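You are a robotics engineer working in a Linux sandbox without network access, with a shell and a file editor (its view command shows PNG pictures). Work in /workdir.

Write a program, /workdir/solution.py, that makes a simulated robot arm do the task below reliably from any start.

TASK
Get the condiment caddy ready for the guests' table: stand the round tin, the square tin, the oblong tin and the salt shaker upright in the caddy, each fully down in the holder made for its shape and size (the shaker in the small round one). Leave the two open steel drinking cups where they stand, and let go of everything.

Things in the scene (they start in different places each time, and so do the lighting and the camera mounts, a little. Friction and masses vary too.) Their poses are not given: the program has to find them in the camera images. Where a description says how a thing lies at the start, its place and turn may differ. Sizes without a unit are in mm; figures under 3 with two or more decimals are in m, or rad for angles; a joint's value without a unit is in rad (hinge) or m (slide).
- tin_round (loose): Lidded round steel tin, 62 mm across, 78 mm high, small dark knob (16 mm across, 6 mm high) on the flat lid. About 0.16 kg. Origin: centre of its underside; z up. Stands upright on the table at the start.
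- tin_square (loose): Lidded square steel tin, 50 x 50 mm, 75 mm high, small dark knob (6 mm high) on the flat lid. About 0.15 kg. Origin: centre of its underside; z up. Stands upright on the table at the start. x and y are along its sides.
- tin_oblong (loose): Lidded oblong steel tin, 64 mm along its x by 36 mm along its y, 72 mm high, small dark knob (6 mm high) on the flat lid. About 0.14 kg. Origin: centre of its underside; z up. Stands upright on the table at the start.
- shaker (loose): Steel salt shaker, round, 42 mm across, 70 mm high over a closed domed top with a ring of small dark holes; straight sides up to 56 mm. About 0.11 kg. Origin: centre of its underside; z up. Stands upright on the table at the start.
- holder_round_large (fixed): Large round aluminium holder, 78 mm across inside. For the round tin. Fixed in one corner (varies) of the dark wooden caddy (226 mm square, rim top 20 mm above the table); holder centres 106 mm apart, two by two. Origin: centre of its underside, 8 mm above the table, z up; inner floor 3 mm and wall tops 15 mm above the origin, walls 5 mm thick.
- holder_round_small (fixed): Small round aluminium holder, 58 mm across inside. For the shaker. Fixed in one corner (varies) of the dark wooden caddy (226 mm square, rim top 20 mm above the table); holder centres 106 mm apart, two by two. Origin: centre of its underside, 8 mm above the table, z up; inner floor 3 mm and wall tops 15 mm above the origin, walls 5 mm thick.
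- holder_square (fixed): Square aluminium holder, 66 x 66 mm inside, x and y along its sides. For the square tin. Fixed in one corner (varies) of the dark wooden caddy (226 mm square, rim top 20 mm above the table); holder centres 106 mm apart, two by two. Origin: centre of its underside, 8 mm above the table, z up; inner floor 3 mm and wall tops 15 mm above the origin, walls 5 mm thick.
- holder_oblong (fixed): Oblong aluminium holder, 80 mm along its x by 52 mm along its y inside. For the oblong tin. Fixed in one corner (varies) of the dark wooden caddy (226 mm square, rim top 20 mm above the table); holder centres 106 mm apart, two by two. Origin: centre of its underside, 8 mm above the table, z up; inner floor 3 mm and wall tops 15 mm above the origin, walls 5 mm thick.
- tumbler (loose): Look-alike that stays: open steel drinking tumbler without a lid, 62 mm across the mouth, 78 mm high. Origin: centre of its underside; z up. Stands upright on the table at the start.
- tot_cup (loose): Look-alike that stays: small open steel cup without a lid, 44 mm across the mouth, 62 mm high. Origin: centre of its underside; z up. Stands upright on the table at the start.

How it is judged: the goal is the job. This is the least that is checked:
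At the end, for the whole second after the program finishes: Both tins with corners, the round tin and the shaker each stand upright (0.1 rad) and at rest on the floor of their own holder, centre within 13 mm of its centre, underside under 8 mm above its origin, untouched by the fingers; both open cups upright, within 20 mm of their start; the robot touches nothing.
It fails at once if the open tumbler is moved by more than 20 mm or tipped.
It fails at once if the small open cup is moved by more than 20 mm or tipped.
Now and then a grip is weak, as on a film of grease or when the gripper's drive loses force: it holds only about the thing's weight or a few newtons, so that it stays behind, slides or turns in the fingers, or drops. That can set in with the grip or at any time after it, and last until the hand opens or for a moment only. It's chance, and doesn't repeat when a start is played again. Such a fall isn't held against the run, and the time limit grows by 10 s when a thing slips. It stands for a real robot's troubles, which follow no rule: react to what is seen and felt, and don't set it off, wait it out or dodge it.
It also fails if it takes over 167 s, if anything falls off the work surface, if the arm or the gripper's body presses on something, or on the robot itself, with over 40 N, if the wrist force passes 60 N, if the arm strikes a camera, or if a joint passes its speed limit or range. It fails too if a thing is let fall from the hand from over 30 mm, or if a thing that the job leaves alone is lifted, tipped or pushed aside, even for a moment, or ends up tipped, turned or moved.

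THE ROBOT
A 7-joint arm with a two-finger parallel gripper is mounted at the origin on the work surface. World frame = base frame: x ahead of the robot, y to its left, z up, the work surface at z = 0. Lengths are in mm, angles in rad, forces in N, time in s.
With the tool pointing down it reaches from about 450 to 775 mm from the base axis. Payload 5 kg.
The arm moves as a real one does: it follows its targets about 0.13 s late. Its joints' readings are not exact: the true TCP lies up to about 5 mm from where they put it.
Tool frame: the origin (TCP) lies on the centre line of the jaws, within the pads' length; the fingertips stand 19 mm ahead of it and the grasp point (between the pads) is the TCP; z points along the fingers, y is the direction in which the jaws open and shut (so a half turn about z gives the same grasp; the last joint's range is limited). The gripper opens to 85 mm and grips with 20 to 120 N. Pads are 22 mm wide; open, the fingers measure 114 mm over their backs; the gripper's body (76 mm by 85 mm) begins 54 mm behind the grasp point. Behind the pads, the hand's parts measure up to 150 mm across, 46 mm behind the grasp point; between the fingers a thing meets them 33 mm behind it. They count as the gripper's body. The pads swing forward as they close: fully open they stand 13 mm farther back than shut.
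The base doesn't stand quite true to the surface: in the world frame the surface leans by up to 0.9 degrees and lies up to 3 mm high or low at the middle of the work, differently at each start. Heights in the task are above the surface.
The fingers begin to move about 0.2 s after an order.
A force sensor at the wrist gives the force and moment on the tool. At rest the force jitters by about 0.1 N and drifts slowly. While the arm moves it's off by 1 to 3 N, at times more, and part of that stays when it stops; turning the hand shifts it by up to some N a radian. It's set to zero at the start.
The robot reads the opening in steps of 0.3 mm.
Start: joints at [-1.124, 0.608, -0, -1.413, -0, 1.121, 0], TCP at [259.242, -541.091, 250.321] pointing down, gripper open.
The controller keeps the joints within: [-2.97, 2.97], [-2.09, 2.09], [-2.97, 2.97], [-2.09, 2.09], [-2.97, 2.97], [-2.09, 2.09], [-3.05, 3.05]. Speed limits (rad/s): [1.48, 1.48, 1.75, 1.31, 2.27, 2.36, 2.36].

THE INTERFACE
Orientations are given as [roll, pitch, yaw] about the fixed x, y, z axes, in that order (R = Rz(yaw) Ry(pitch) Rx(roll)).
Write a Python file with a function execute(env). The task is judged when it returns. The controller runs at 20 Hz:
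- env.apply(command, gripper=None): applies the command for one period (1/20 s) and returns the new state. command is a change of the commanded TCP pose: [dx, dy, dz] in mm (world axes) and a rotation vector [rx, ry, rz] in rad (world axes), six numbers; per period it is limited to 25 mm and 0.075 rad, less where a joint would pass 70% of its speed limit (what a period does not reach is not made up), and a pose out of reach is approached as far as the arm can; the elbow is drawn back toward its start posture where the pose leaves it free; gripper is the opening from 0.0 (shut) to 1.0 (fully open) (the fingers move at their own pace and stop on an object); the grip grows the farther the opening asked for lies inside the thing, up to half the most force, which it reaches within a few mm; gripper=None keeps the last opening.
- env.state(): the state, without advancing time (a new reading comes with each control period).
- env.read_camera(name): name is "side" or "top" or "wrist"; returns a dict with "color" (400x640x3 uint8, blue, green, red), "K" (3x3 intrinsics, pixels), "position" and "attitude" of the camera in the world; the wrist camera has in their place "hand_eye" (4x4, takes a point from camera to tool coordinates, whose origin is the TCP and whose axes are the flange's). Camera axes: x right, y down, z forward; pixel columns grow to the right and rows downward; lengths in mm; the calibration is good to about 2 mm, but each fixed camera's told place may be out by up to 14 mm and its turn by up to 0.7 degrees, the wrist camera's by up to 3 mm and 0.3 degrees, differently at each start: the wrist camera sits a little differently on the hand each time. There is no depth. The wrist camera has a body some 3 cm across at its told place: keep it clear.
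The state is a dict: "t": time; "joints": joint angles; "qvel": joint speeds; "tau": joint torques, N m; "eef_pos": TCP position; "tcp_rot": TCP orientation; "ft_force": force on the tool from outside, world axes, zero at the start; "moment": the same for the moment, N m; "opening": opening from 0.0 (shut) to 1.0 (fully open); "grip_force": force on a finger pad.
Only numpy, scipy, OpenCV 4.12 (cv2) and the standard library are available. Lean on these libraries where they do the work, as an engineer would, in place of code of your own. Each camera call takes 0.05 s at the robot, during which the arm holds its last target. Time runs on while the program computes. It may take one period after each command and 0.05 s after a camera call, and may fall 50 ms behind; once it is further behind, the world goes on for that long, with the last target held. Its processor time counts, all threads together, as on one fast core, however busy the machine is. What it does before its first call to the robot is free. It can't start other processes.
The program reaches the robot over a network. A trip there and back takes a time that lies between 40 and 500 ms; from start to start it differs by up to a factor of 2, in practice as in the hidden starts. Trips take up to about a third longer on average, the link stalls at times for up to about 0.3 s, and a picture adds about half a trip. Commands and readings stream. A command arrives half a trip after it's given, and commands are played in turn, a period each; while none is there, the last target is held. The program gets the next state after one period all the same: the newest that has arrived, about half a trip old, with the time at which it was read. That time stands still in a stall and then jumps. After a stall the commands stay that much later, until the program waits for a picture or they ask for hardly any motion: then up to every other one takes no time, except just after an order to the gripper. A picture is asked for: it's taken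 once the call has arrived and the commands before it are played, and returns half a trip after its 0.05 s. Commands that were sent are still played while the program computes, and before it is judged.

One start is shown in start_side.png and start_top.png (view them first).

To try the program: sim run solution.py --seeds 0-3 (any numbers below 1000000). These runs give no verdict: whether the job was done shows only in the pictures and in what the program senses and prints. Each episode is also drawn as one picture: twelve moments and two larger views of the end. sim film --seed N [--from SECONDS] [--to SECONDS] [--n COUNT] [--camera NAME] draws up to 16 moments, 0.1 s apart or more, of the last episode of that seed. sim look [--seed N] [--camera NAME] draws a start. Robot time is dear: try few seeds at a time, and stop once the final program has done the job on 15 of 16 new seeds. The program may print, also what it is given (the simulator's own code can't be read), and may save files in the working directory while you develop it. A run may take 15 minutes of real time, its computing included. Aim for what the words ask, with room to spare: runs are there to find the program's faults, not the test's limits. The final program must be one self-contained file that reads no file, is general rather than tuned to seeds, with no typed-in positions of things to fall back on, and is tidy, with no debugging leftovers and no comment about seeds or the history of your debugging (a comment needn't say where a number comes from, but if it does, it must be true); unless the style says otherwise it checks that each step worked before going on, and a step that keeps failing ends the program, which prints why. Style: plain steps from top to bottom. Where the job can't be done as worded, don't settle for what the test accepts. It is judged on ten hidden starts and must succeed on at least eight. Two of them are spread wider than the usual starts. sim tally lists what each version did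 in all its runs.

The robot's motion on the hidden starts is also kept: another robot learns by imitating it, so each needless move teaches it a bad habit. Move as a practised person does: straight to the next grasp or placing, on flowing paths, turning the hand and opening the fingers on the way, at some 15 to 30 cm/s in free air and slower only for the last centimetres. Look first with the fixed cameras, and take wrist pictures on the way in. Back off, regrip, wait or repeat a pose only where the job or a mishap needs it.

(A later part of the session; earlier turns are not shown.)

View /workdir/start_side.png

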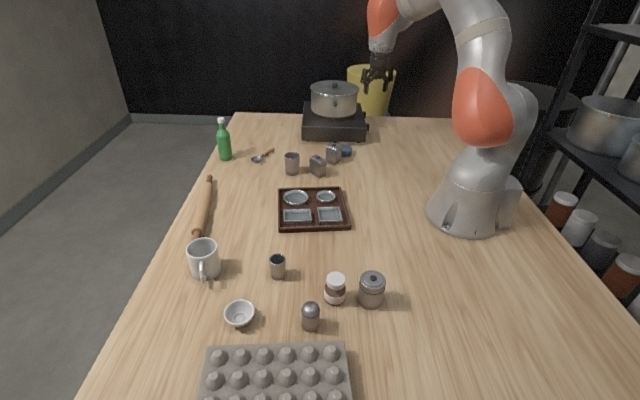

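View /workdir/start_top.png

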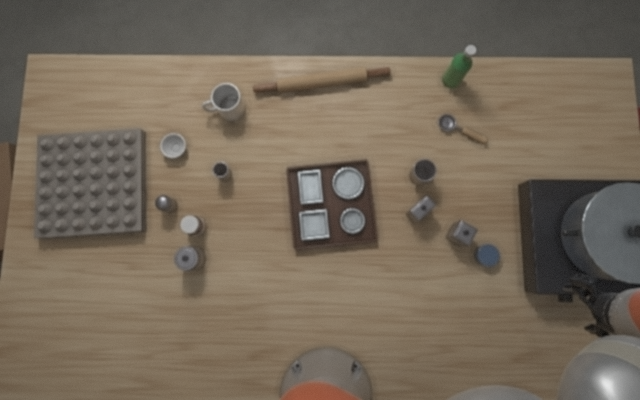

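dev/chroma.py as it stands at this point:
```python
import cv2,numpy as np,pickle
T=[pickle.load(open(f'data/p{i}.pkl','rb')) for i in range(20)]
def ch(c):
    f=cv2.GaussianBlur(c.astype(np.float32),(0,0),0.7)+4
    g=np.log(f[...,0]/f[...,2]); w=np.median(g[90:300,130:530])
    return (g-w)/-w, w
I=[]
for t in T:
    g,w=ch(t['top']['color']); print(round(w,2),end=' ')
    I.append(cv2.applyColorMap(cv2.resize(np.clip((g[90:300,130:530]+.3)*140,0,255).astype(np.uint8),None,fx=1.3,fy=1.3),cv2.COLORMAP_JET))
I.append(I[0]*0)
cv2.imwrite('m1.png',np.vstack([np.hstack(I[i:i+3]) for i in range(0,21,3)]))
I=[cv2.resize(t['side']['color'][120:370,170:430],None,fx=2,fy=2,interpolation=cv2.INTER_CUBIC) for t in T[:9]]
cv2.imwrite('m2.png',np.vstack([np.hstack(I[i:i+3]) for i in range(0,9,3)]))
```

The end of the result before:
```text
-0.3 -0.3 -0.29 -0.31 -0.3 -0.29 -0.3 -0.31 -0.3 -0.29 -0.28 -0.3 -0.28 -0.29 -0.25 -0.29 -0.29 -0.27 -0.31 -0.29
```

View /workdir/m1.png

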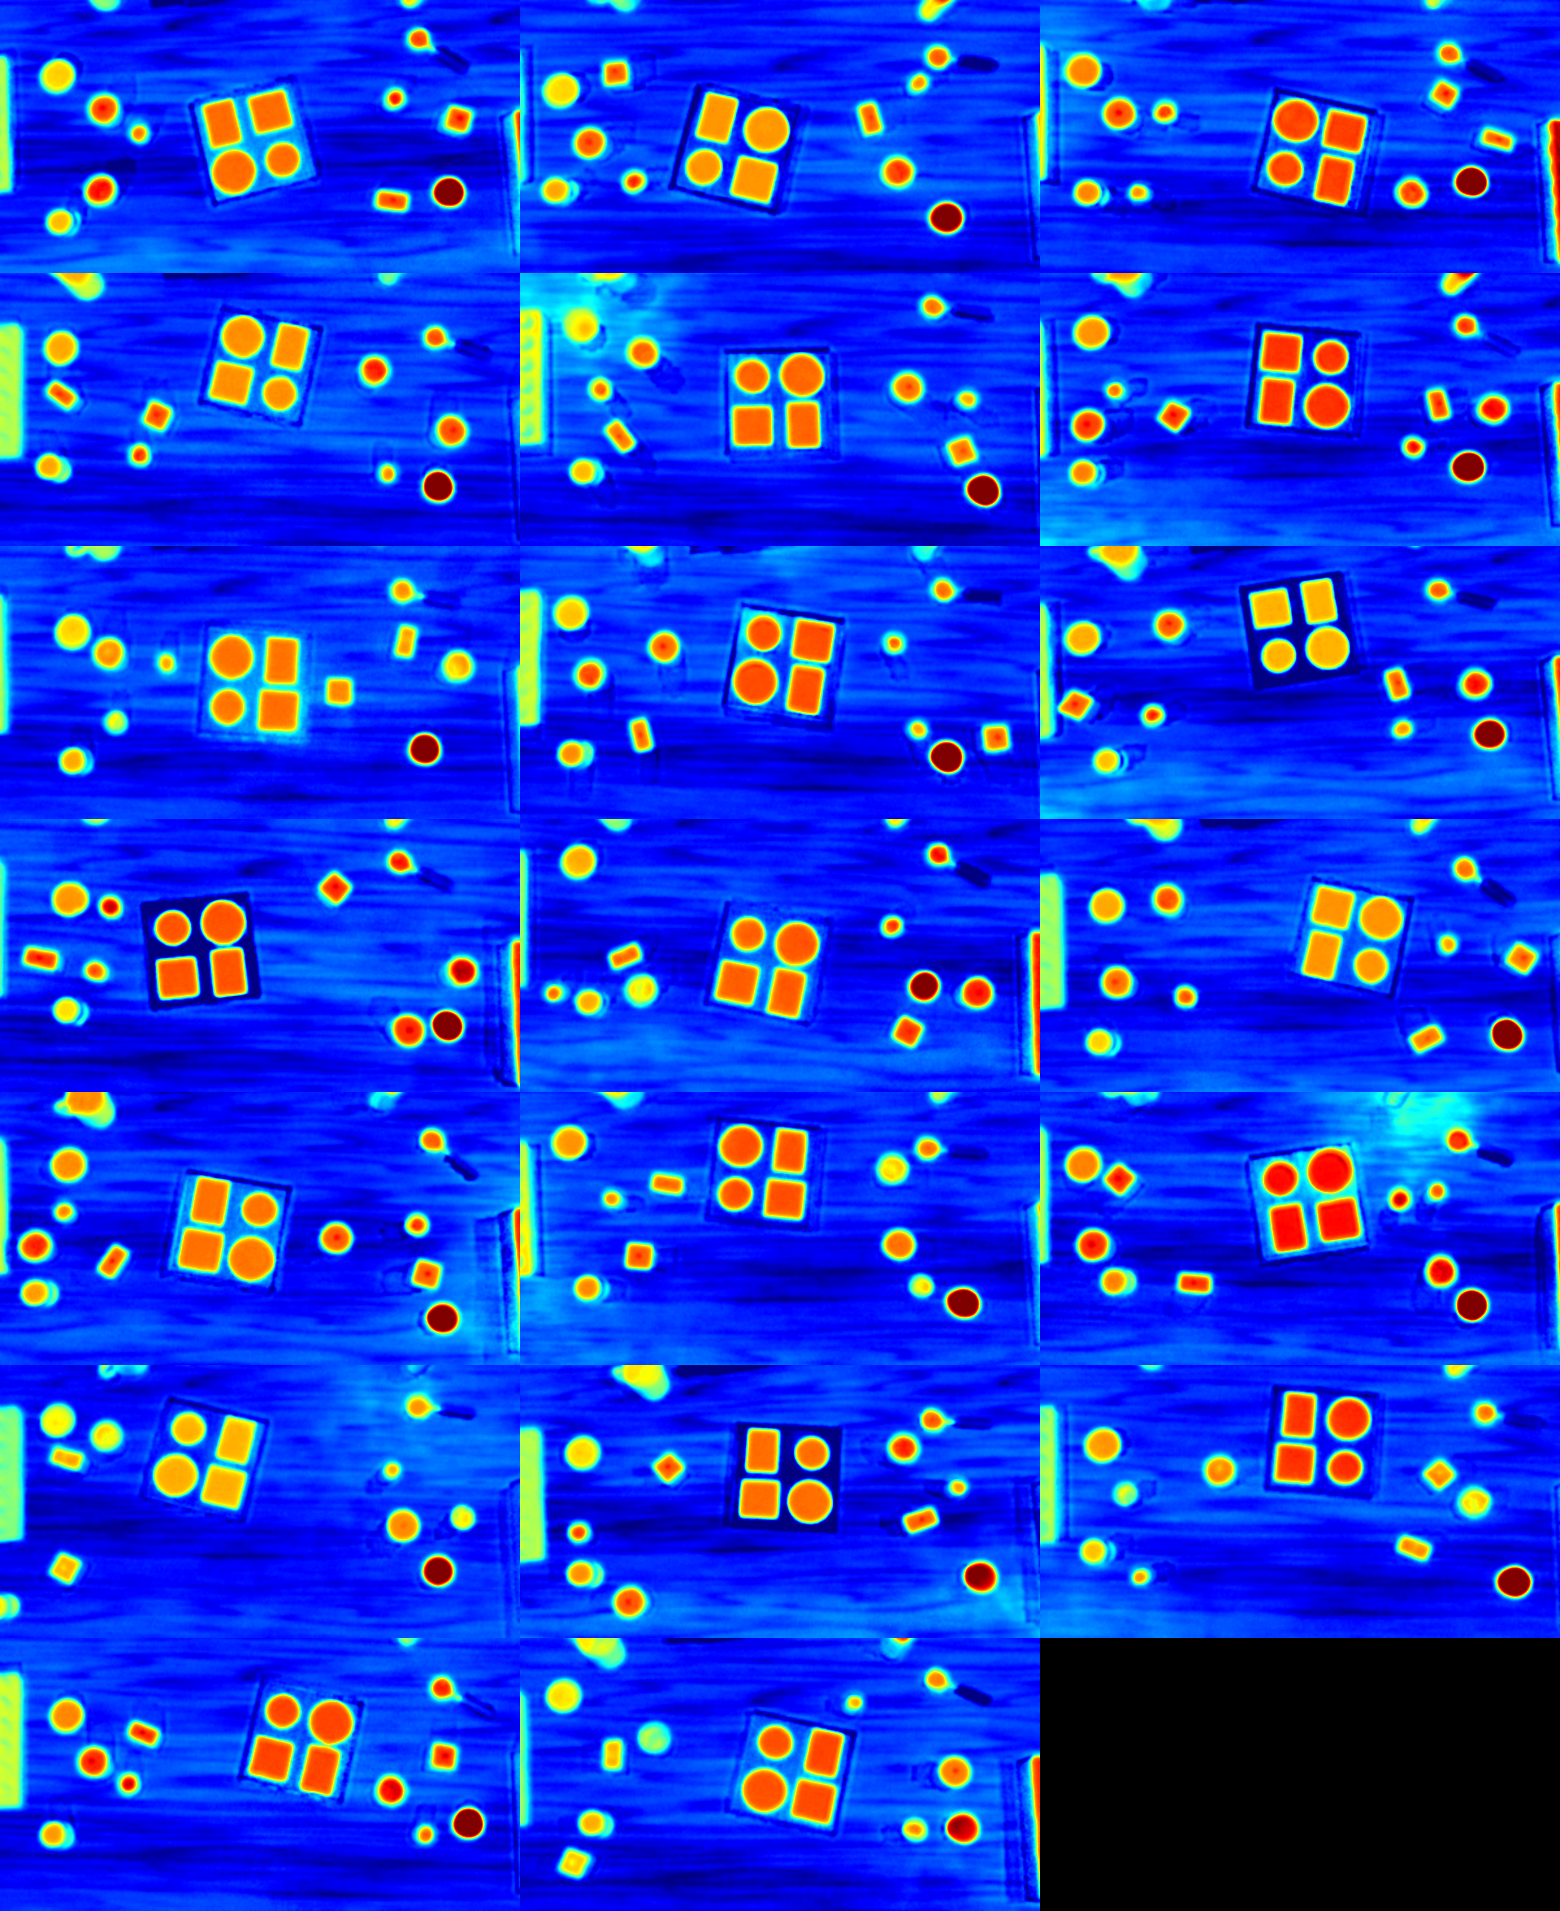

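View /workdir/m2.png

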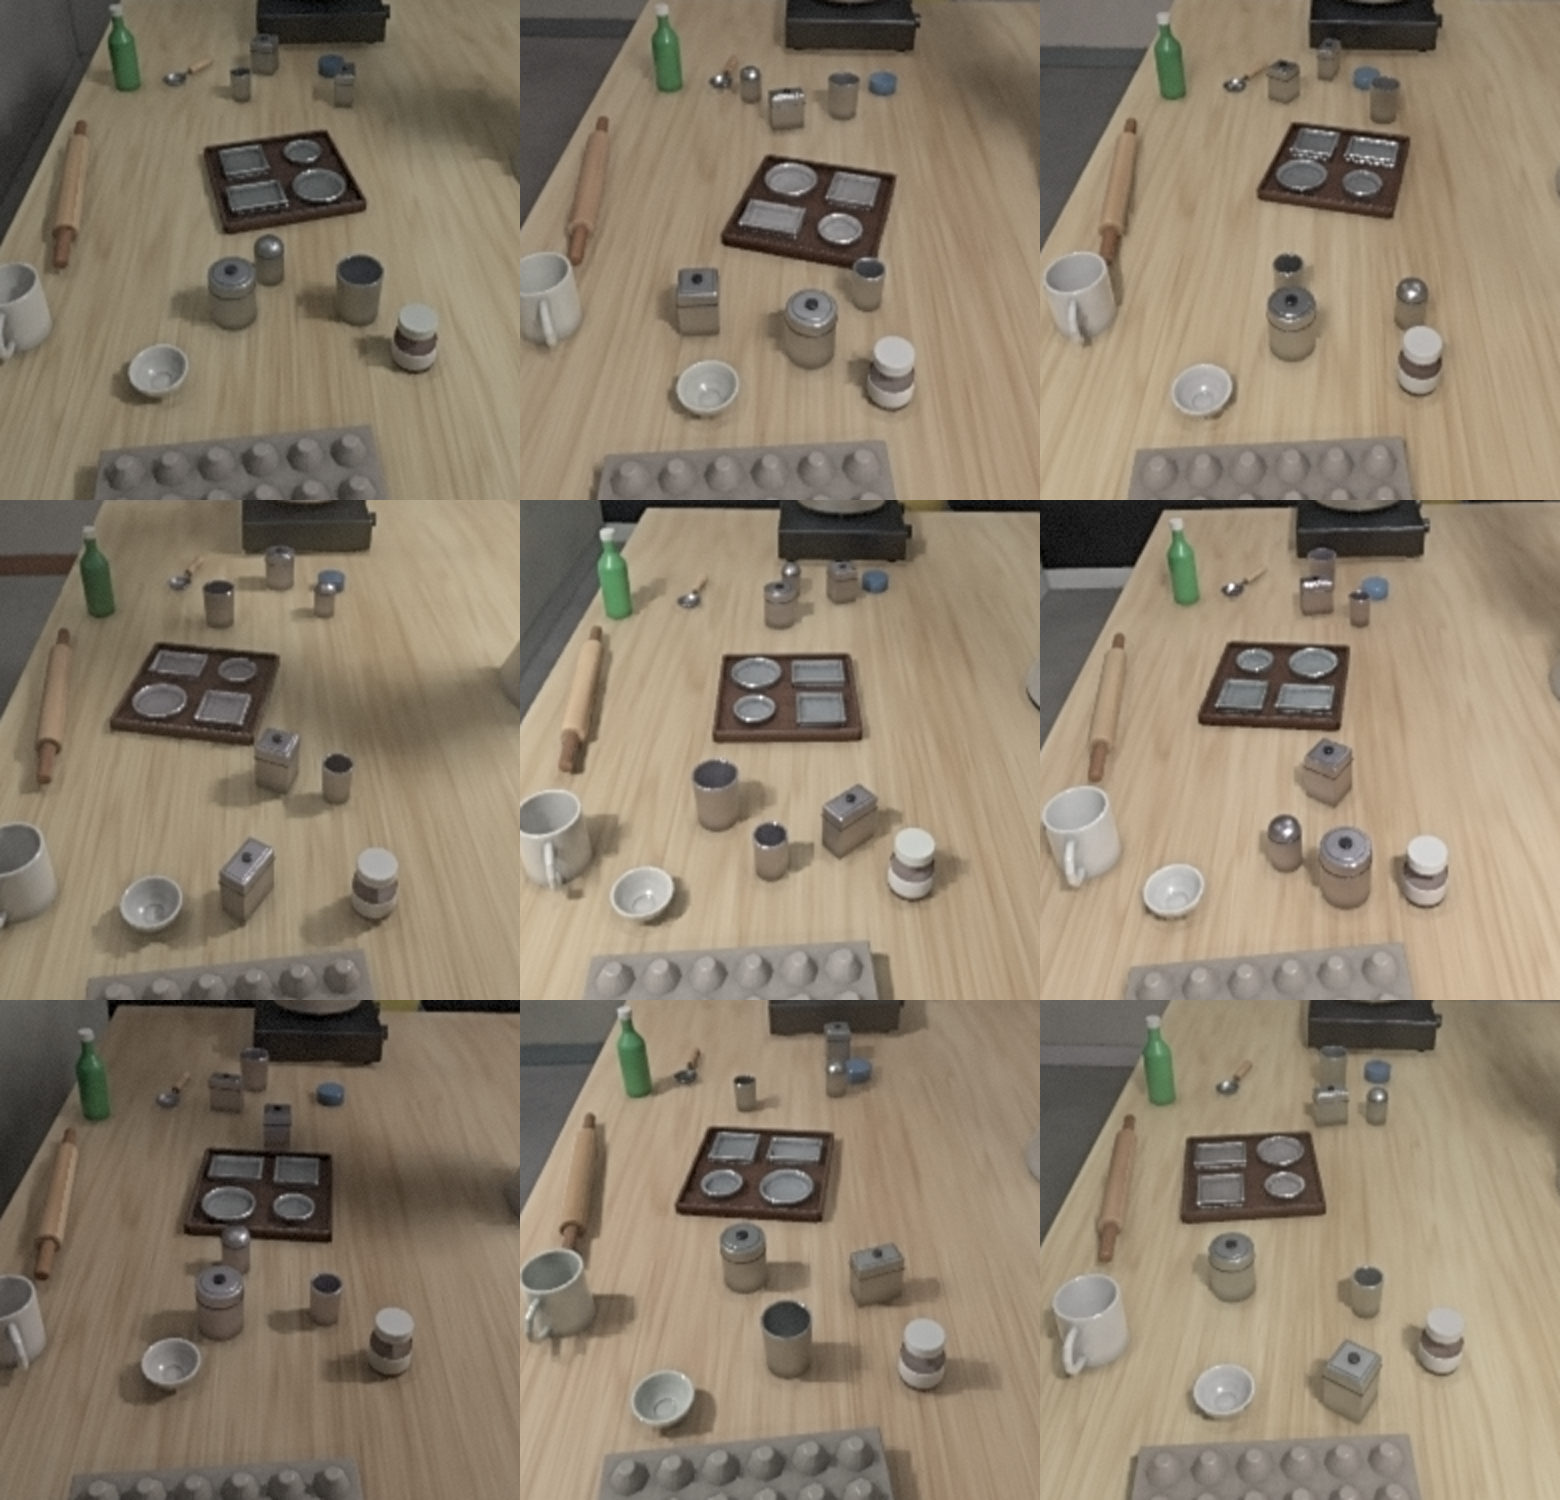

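```bash
cd /workdir; cat > dev/blobs.py <<'E'
import cv2,numpy as np,pickle,time
from scipy.spatial.transform import Rotation as Rot
from scipy import ndimage as ni
T=[pickle.load(open(f'data/p{i}.pkl','rb')) for i in range(20)]
def proj(c,P):
    R=Rot.from_euler('xyz',c['attitude']).as_matrix()
    q=(P-c['position'])@R; q=q@c['K'].T
    return q[...,:2]/q[...,2:]
S=2.0
X,Y=np.meshgrid(np.arange(250,860,S),np.arange(-560,560,S),indexing='ij')
tiles=[]
for k,t in enumerate(T):
    c=t['top']; uv=proj(c,np.stack([X,Y,X*0+74],-1)).astype(np.float32)
    f=cv2.remap(c['color'].astype(np.float32),uv,None,cv2.INTER_CUBIC).clip(0)+4
    f=cv2.GaussianBlur(f,(0,0),.7)
    g=np.log(f[...,0]/f[...,2]); w=np.median(g); g=(g-w)/-w
    L=f.mean(2); L/=np.median(L)
    gs=cv2.GaussianBlur(g,(0,0),1.5)
    bg=cv2.morphologyEx(gs,cv2.MORPH_OPEN,cv2.getStructuringElement(cv2.MORPH_ELLIPSE,(55,55))).clip(0)
    lab,n=ni.label(gs-bg>.36)
    for i,sl in enumerate(ni.find_objects(lab)):
        m=lab==i+1; a=m.sum()*S*S
        if a<300 or a>9000: continue
        pk=np.percentile(gs[m],85); b=np.median(bg[m])
        m2=(ni.binary_dilation(m,iterations=2))&(g>(pk+b)/2)
        pts=np.argwhere(m2); cen=pts.mean(0); r=np.linalg.norm(np.stack([X,Y],-1)-[250,-560]-cen*S,axis=-1)
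        if abs(cen[1]*S-560)>480 or cen[0]*S+250>800: continue
        z=(pts-cen)@[1,1j]*S
        d=2*np.sqrt(len(z)*S*S/np.pi)
        e2=abs((z**2).sum())/(abs(z)**2).sum(); e4=abs((z**4).sum())/(abs(z)**4).sum()
        if d>75: continue
        ci=np.round(cen).astype(int)
        knob=L[r<7].min(); ring=np.median(L[(r>11)&(r<17)]); 
        han=np.percentile(gs[(r>45)&(r<100)],2)
        tile=cv2.getRectSubPix(f,(60,60),(cen[1],cen[0])); tile=cv2.resize(tile,(120,120),interpolation=cv2.INTER_CUBIC).clip(0,255).astype(np.uint8)
        tile=np.vstack([tile,np.zeros((50,120,3),np.uint8)])
        for j,s in enumerate([f'{k} d{d:.0f} g{pk:.2f} h{han:.2f}',f'e{e2:.2f} {e4:.2f} L{np.median(L[r<14]):.2f}',f'k{knob/ring:.2f} mx{L[r<14].max()/np.median(L[r<20]):.2f}']):
            cv2.putText(tile,s,(0,133+j*15),0,.36,(255,255,255))
        if pk<1.5 and not (knob/ring>.85 and d>60): tiles.append((knob/ring<.75,d,tile))
tiles.sort(key=lambda t:t[:2]); I=[t[2] for t in tiles]
I+= [I[0]*0]*(-len(I)%15)
cv2.imwrite('m1.png',np.vstack([np.hstack(I[i:i+15]) for i in range(0,len(I),15)]))
E
python3 dev/blobs.py
```

View /workdir/m1.png

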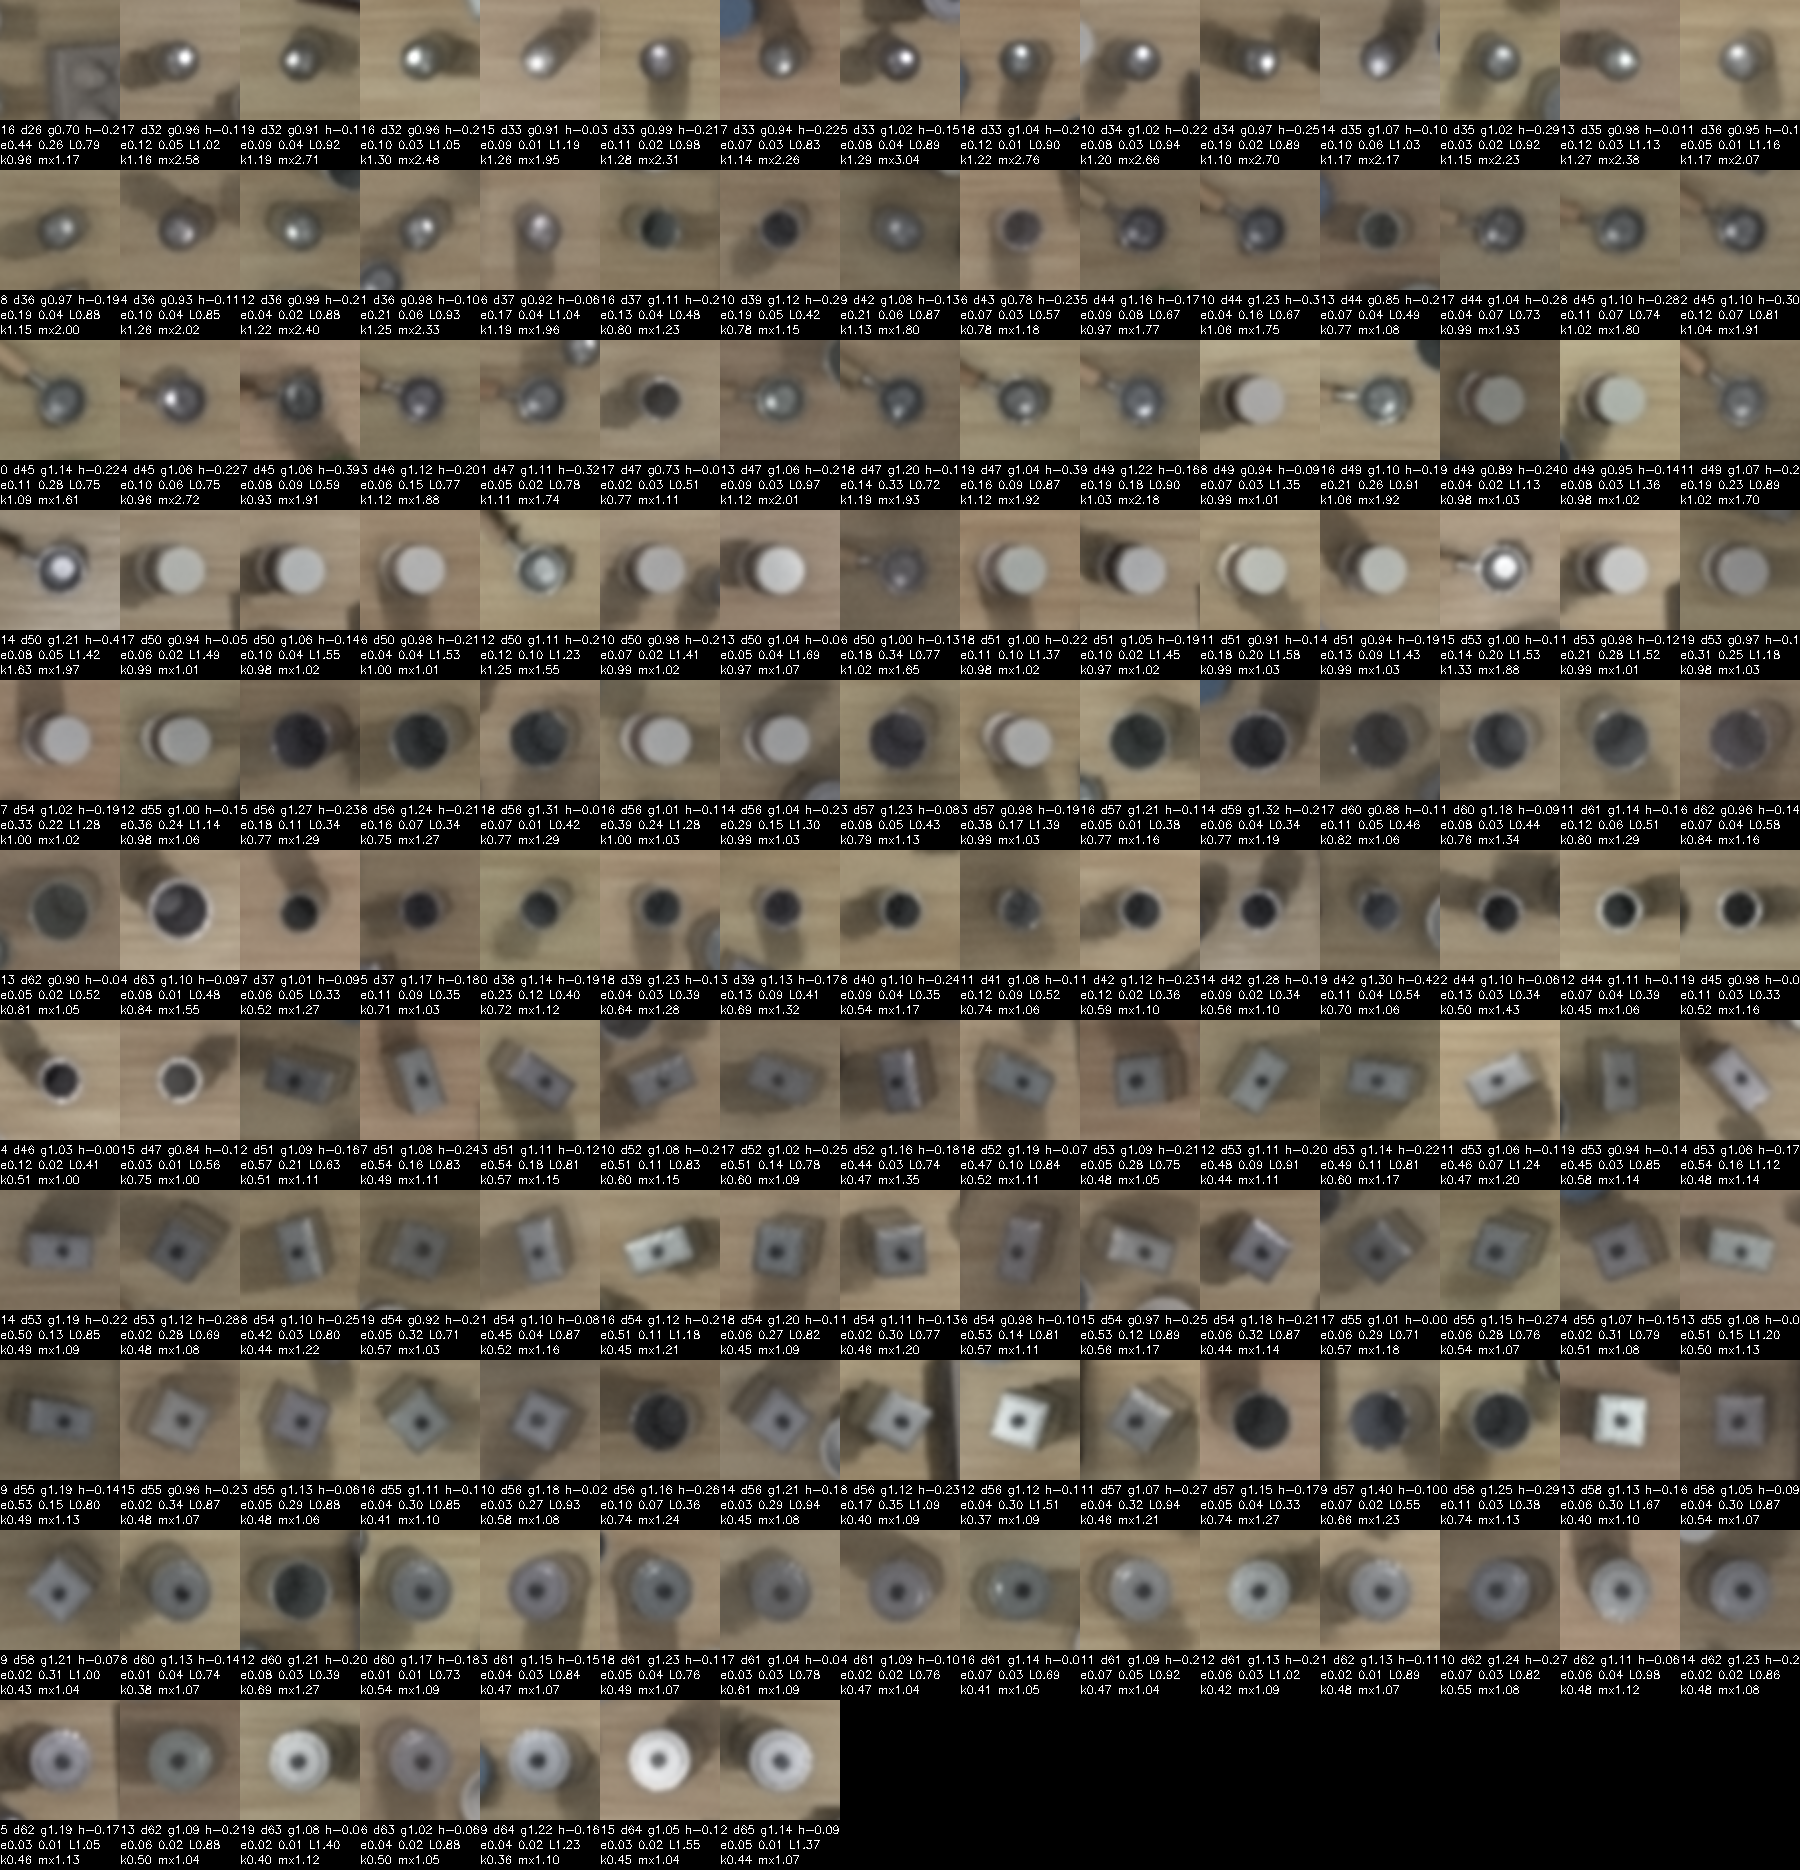

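```bash
cd /workdir; cat > dev/survey.py <<'E'
import numpy as np, pickle, os, cv2
from scipy.spatial.transform import Rotation as Rot
from scipy import ndimage as ni
def proj(c,P):
    R=Rot.from_euler('xyz',c['attitude']).as_matrix()
    q=(P-c['position'])@R; q=q@c['K'].T
    return q[...,:2]/q[...,2:]
S=2.0
X,Y=np.meshgrid(np.arange(250,860,S),np.arange(-560,560,S),indexing='ij')
def blobs(c):
    uv=proj(c,np.stack([X,Y,X*0+74],-1)).astype(np.float32)
    f=cv2.remap(c['color'].astype(np.float32),uv,None,cv2.INTER_CUBIC).clip(0)+4
    f=cv2.GaussianBlur(f,(0,0),.7)
    g=np.log(f[...,0]/f[...,2]); w=np.median(g); g=(g-w)/-w
    L=f.mean(2); L/=np.median(L)
    gs=cv2.GaussianBlur(g,(0,0),1.5)
    lab,n=ni.label(gs>.5); out=[]
    for i,sl in enumerate(ni.find_objects(lab)):
        m=lab==i+1; a=m.sum()*S*S
        if a<300 or a>9000: continue
        pts=np.argwhere(m); cen=pts.mean(0); xy=cen*S+[250,-560]; r=np.hypot(X-xy[0],Y-xy[1])
        if abs(xy[1])>480 or np.hypot(*xy)>780: continue
        z=(pts-cen)@[1,1j]*S
        d=2*np.sqrt(len(z)*S*S/np.pi)
        e2=(z**2).sum()/(abs(z)**2).sum(); e4=(z**4).sum()/(abs(z)**4).sum()
        k=L[r<7].min()/np.median(L[(r>11)&(r<17)]); mx=L[r<14].max()/np.median(L[r<20])
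        if d>68 and k>.8: out.append(('holder',xy,0))
        elif k<.65 and d>49 and np.median(L[r<14])>.55:
            out.append(('oblong',xy,np.angle(e2)/2) if abs(e2)>.3 else ('square',xy,np.angle(-e4)/4) if abs(e4)>.15 else ('round',xy,0))
        elif d<43 and mx>1.7: out.append(('shaker',xy,0))
    return out
def R(p): return Rot.from_euler('xyz',[np.pi,0,p[3]])
def execute(env):
    np.set_printoptions(precision=1,suppress=True)
    s=env.state(); cur=[np.r_[s['eef_pos'],s['tcp_rot'][2]]]; log=[]; pics=[]
    def step(p,g=None):
        s=env.apply(np.r_[p[:3]-cur[0][:3],0,0,p[3]-cur[0][3]],g); cur[0]=p.copy(); log.append((p.copy(),g,s)); return s
    def move(*W,v=250,g=None):
        P=[cur[0]]
        for w in W:
            w=np.array(w,float); a=P[-1]; n=int(max(np.linalg.norm(w[:3]-a[:3])/v,abs(w[3]-a[3])/1.0,abs(np.hypot(*w[:2])-np.hypot(*a[:2]))/150)*20)+1
            P+=list(np.linspace(a,w,n+1)[1:])
        P=np.array([P[0]]*9+P+[P[-1]]*9); h=np.hanning(12)[1:-1]; h/=h.sum()
        for p in np.stack([np.convolve(P[:,i],h,'valid') for i in range(4)],1)[1:]: step(p,g)
    def wait(n,g=None):
        for _ in range(n): step(cur[0],g)
    def pic(tag):
        a=env.state(); c=env.read_camera('wrist'); b=env.state(); pics.append((tag,c,b,cur[0].copy())); print(tag,'%.2f %.2f'%(a['t'],b['t']),a['eef_pos']-cur[0][:3],b['eef_pos']-cur[0][:3])
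    top=env.read_camera('top'); B=blobs(top); print(B)
    H=np.mean([b[1] for b in B if b[0]=='holder'],0)
    T=sorted([b for b in B if b[0]!='holder']+[('caddy',H,0)],key=lambda b:b[1][1])
    for n,xy,yaw in T:
        az=np.arctan2(xy[1],xy[0])
        yaw={'oblong':az+(yaw-az+np.pi/2)%np.pi-np.pi/2,'square':az+(yaw-az+np.pi/4)%(np.pi/2)-np.pi/4}.get(n,az)
        move([*xy,200,yaw]); pic(n)
        move([*xy,140,yaw]); pic(n)
    k=len([f for f in os.listdir('/workdir/data') if f.startswith('s')])
    pickle.dump(dict(top=top,B=B,log=log,pics=pics),open(f'/workdir/data/s{k}_{int(H[0])}.pkl','wb'))
E
sim run dev/survey.py --seeds 1-3; ls data
```

```text
seed 1: ran (16.21 s)
  peaks (forces smoothed over 0.04 s; joint_speed as a share of its limit): {'wrist_N': 1.82, 'joint_speed': 0.45}
  printed:
    [('oblong', array([ 378.2, -254.9]), np.float64(1.4541532669567931)), ('holder', array([464.5, -41.6]), 0), ('shaker', array([524.4, 246.7]), 0), ('square', array([ 538.8, -397.2]), np.float64(-0.33520288760683814)), ('holder', array([562.9, -19. ]), 0), ('round', array([575.5, 319.4]), 0), ('holder', array([647. , 416.2]), 0)]
    square 1.95 2.27 [-20.5 -10.7   3.7] [-0.4 -0.1  0. ]
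    square 2.97 3.26 [ 0.1 -0.  20.2] [-0.1  0.1  0.6]
    oblong 5.15 5.43 [ 12.8 -11.3  -4.6] [ 0.6 -0.5 -0.1]
    oblong 6.17 6.50 [ 0.2 -0.1 23. ] [-0.1  0.   0.4]
    caddy 8.85 9.17 [ -8.9 -18.8  -3. ] [-0.2 -0.3 -0.1]
    caddy 9.85 10.13 [ 0.1  0.  19.2] [-0.1  0.   0.6]
    shaker 11.18 11.50 [  5.9 -21.6 -10.2] [ 0.1 -0.4 -0.2]
    shaker 12.17 12.50 [ 0.2  0.1 26.3] [-0.1 -0.   0.5]
    round 13.51 13.82 [ -8.1 -11.8  -9.8] [-0.2 -0.2 -0.2]
    round 14.53 14.83 [ 0.1  0.  19.1] [-0.1 -0.   0.4]
seed 2: ran (18.3 s)
  peaks (forces smoothed over 0.04 s; joint_speed as a share of its limit): {'wrist_N': 1.85, 'joint_speed': 0.5}
  printed:
    [('holder', array([444.3, -87.2]), 0), ('shaker', array([412.1, 303.5]), 0), ('holder', array([464.7,  12.7]), 0), ('holder', array([ 543.7, -108.1]), 0), ('oblong', array([ 531.8, -421.4]), np.float64(1.2765699503937475)), ('holder', array([564.9,  -8.3]), 0), ('round', array([573.6, 352.9]), 0), ('square', array([ 625.4, -316.4]), np.float64(-0.5605201088015076))]
    oblong 1.98 2.39 [-34.2 -15.3   6.4] [-0.3 -0.1  0. ]
    oblong 3.10 3.52 [ 0.1 -0.1 32.2] [-0.   0.   0.2]
    square 5.32 5.81 [-15.7 -17.7 -10.1] [-0.1 -0.1 -0.1]
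    square 6.50 6.95 [-0.  0. 35.] [-0.   0.   0.3]
    caddy 8.68 9.10 [ 16.8 -36.6  -8.1] [ 0.2 -0.4 -0.1]
    caddy 9.81 10.24 [ 0.2 -0.  34.3] [-0.1  0.   0.3]
    shaker 12.17 12.60 [ 11.4 -42.1  -7.2] [ 0.1 -0.3 -0.1]
    shaker 13.29 13.70 [ 0.1  0.1 31.6] [-0.1 -0.   0.4]
    round 15.22 15.74 [-30.9  -9.4 -11.6] [-0.1 -0.  -0.1]
    round 16.41 16.79 [ 0.2  0.1 42. ] [-0.1 -0.1  1. ]
seed 3: ran (17.56 s)
  peaks (forces smoothed over 0.04 s; joint_speed as a share of its limit): {'wrist_N': 1.68, 'joint_speed': 0.36}
  printed:
    [('square', array([ 427.1, -365.3]), np.float64(0.36984778689535874)), ('oblong', array([441.9, 320.7]), np.float64(0.7141510965583705)), ('holder', array([474.2, -47.8]), 0), ('holder', array([469.4,  54.5]), 0), ('shaker', array([ 532.6, -379.3]), 0), ('round', array([ 554.1, -259. ]), 0), ('holder', array([575.1, -43.4]), 0), ('holder', array([571.2,  58.6]), 0)]
    shaker 2.05 2.51 [-42.7 -25.6   7.9] [-0.3 -0.1  0. ]
    shaker 3.21 3.67 [ 0.2 -0.1 43.2] [-0.   0.   0.3]
    square 4.78 5.23 [ 28.   -3.9 -15.8] [ 0.2 -0.1 -0.1]
    square 5.91 6.39 [ 0.2 -0.2 38.1] [-0.   0.   0.1]
    round 7.66 8.15 [-33.  -27.9 -15.7] [-0.1 -0.1 -0.1]
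    round 8.88 9.37 [ 0.2 -0.1 36.7] [-0.   0.   0.1]
    caddy 10.94 11.42 [  5.9 -46.9 -10.6] [ 0.  -0.2 -0. ]
    caddy 12.11 12.57 [ 0.2 -0.  41.9] [-0.1  0.   0.3]
    oblong 14.33 14.81 [ 14.9 -57.  -10.9] [ 0.1 -0.5 -0.1]
    oblong 15.49 16.13 [ 0.1  0.  58.1] [-0.1 -0.   0.3]
seed 1 drawn, picture: /workdir/pics/film_23_1.png
seed 2 drawn, picture: /workdir/pics/film_23_2.png
seed 3 drawn, picture: /workdir/pics/film_23_3.png
3 run
p0.pkl
p1.pkl
p10.pkl
p11.pkl
p12.pkl
p13.pkl
p14.pkl
p15.pkl
p16.pkl
p17.pkl
p18.pkl
p19.pkl
p2.pkl
p3.pkl
p4.pkl
p5.pkl
p6.pkl
p7.pkl
p8.pkl
p9.pkl
s0_558.pkl
s1_522.pkl
s2_504.pkl
```

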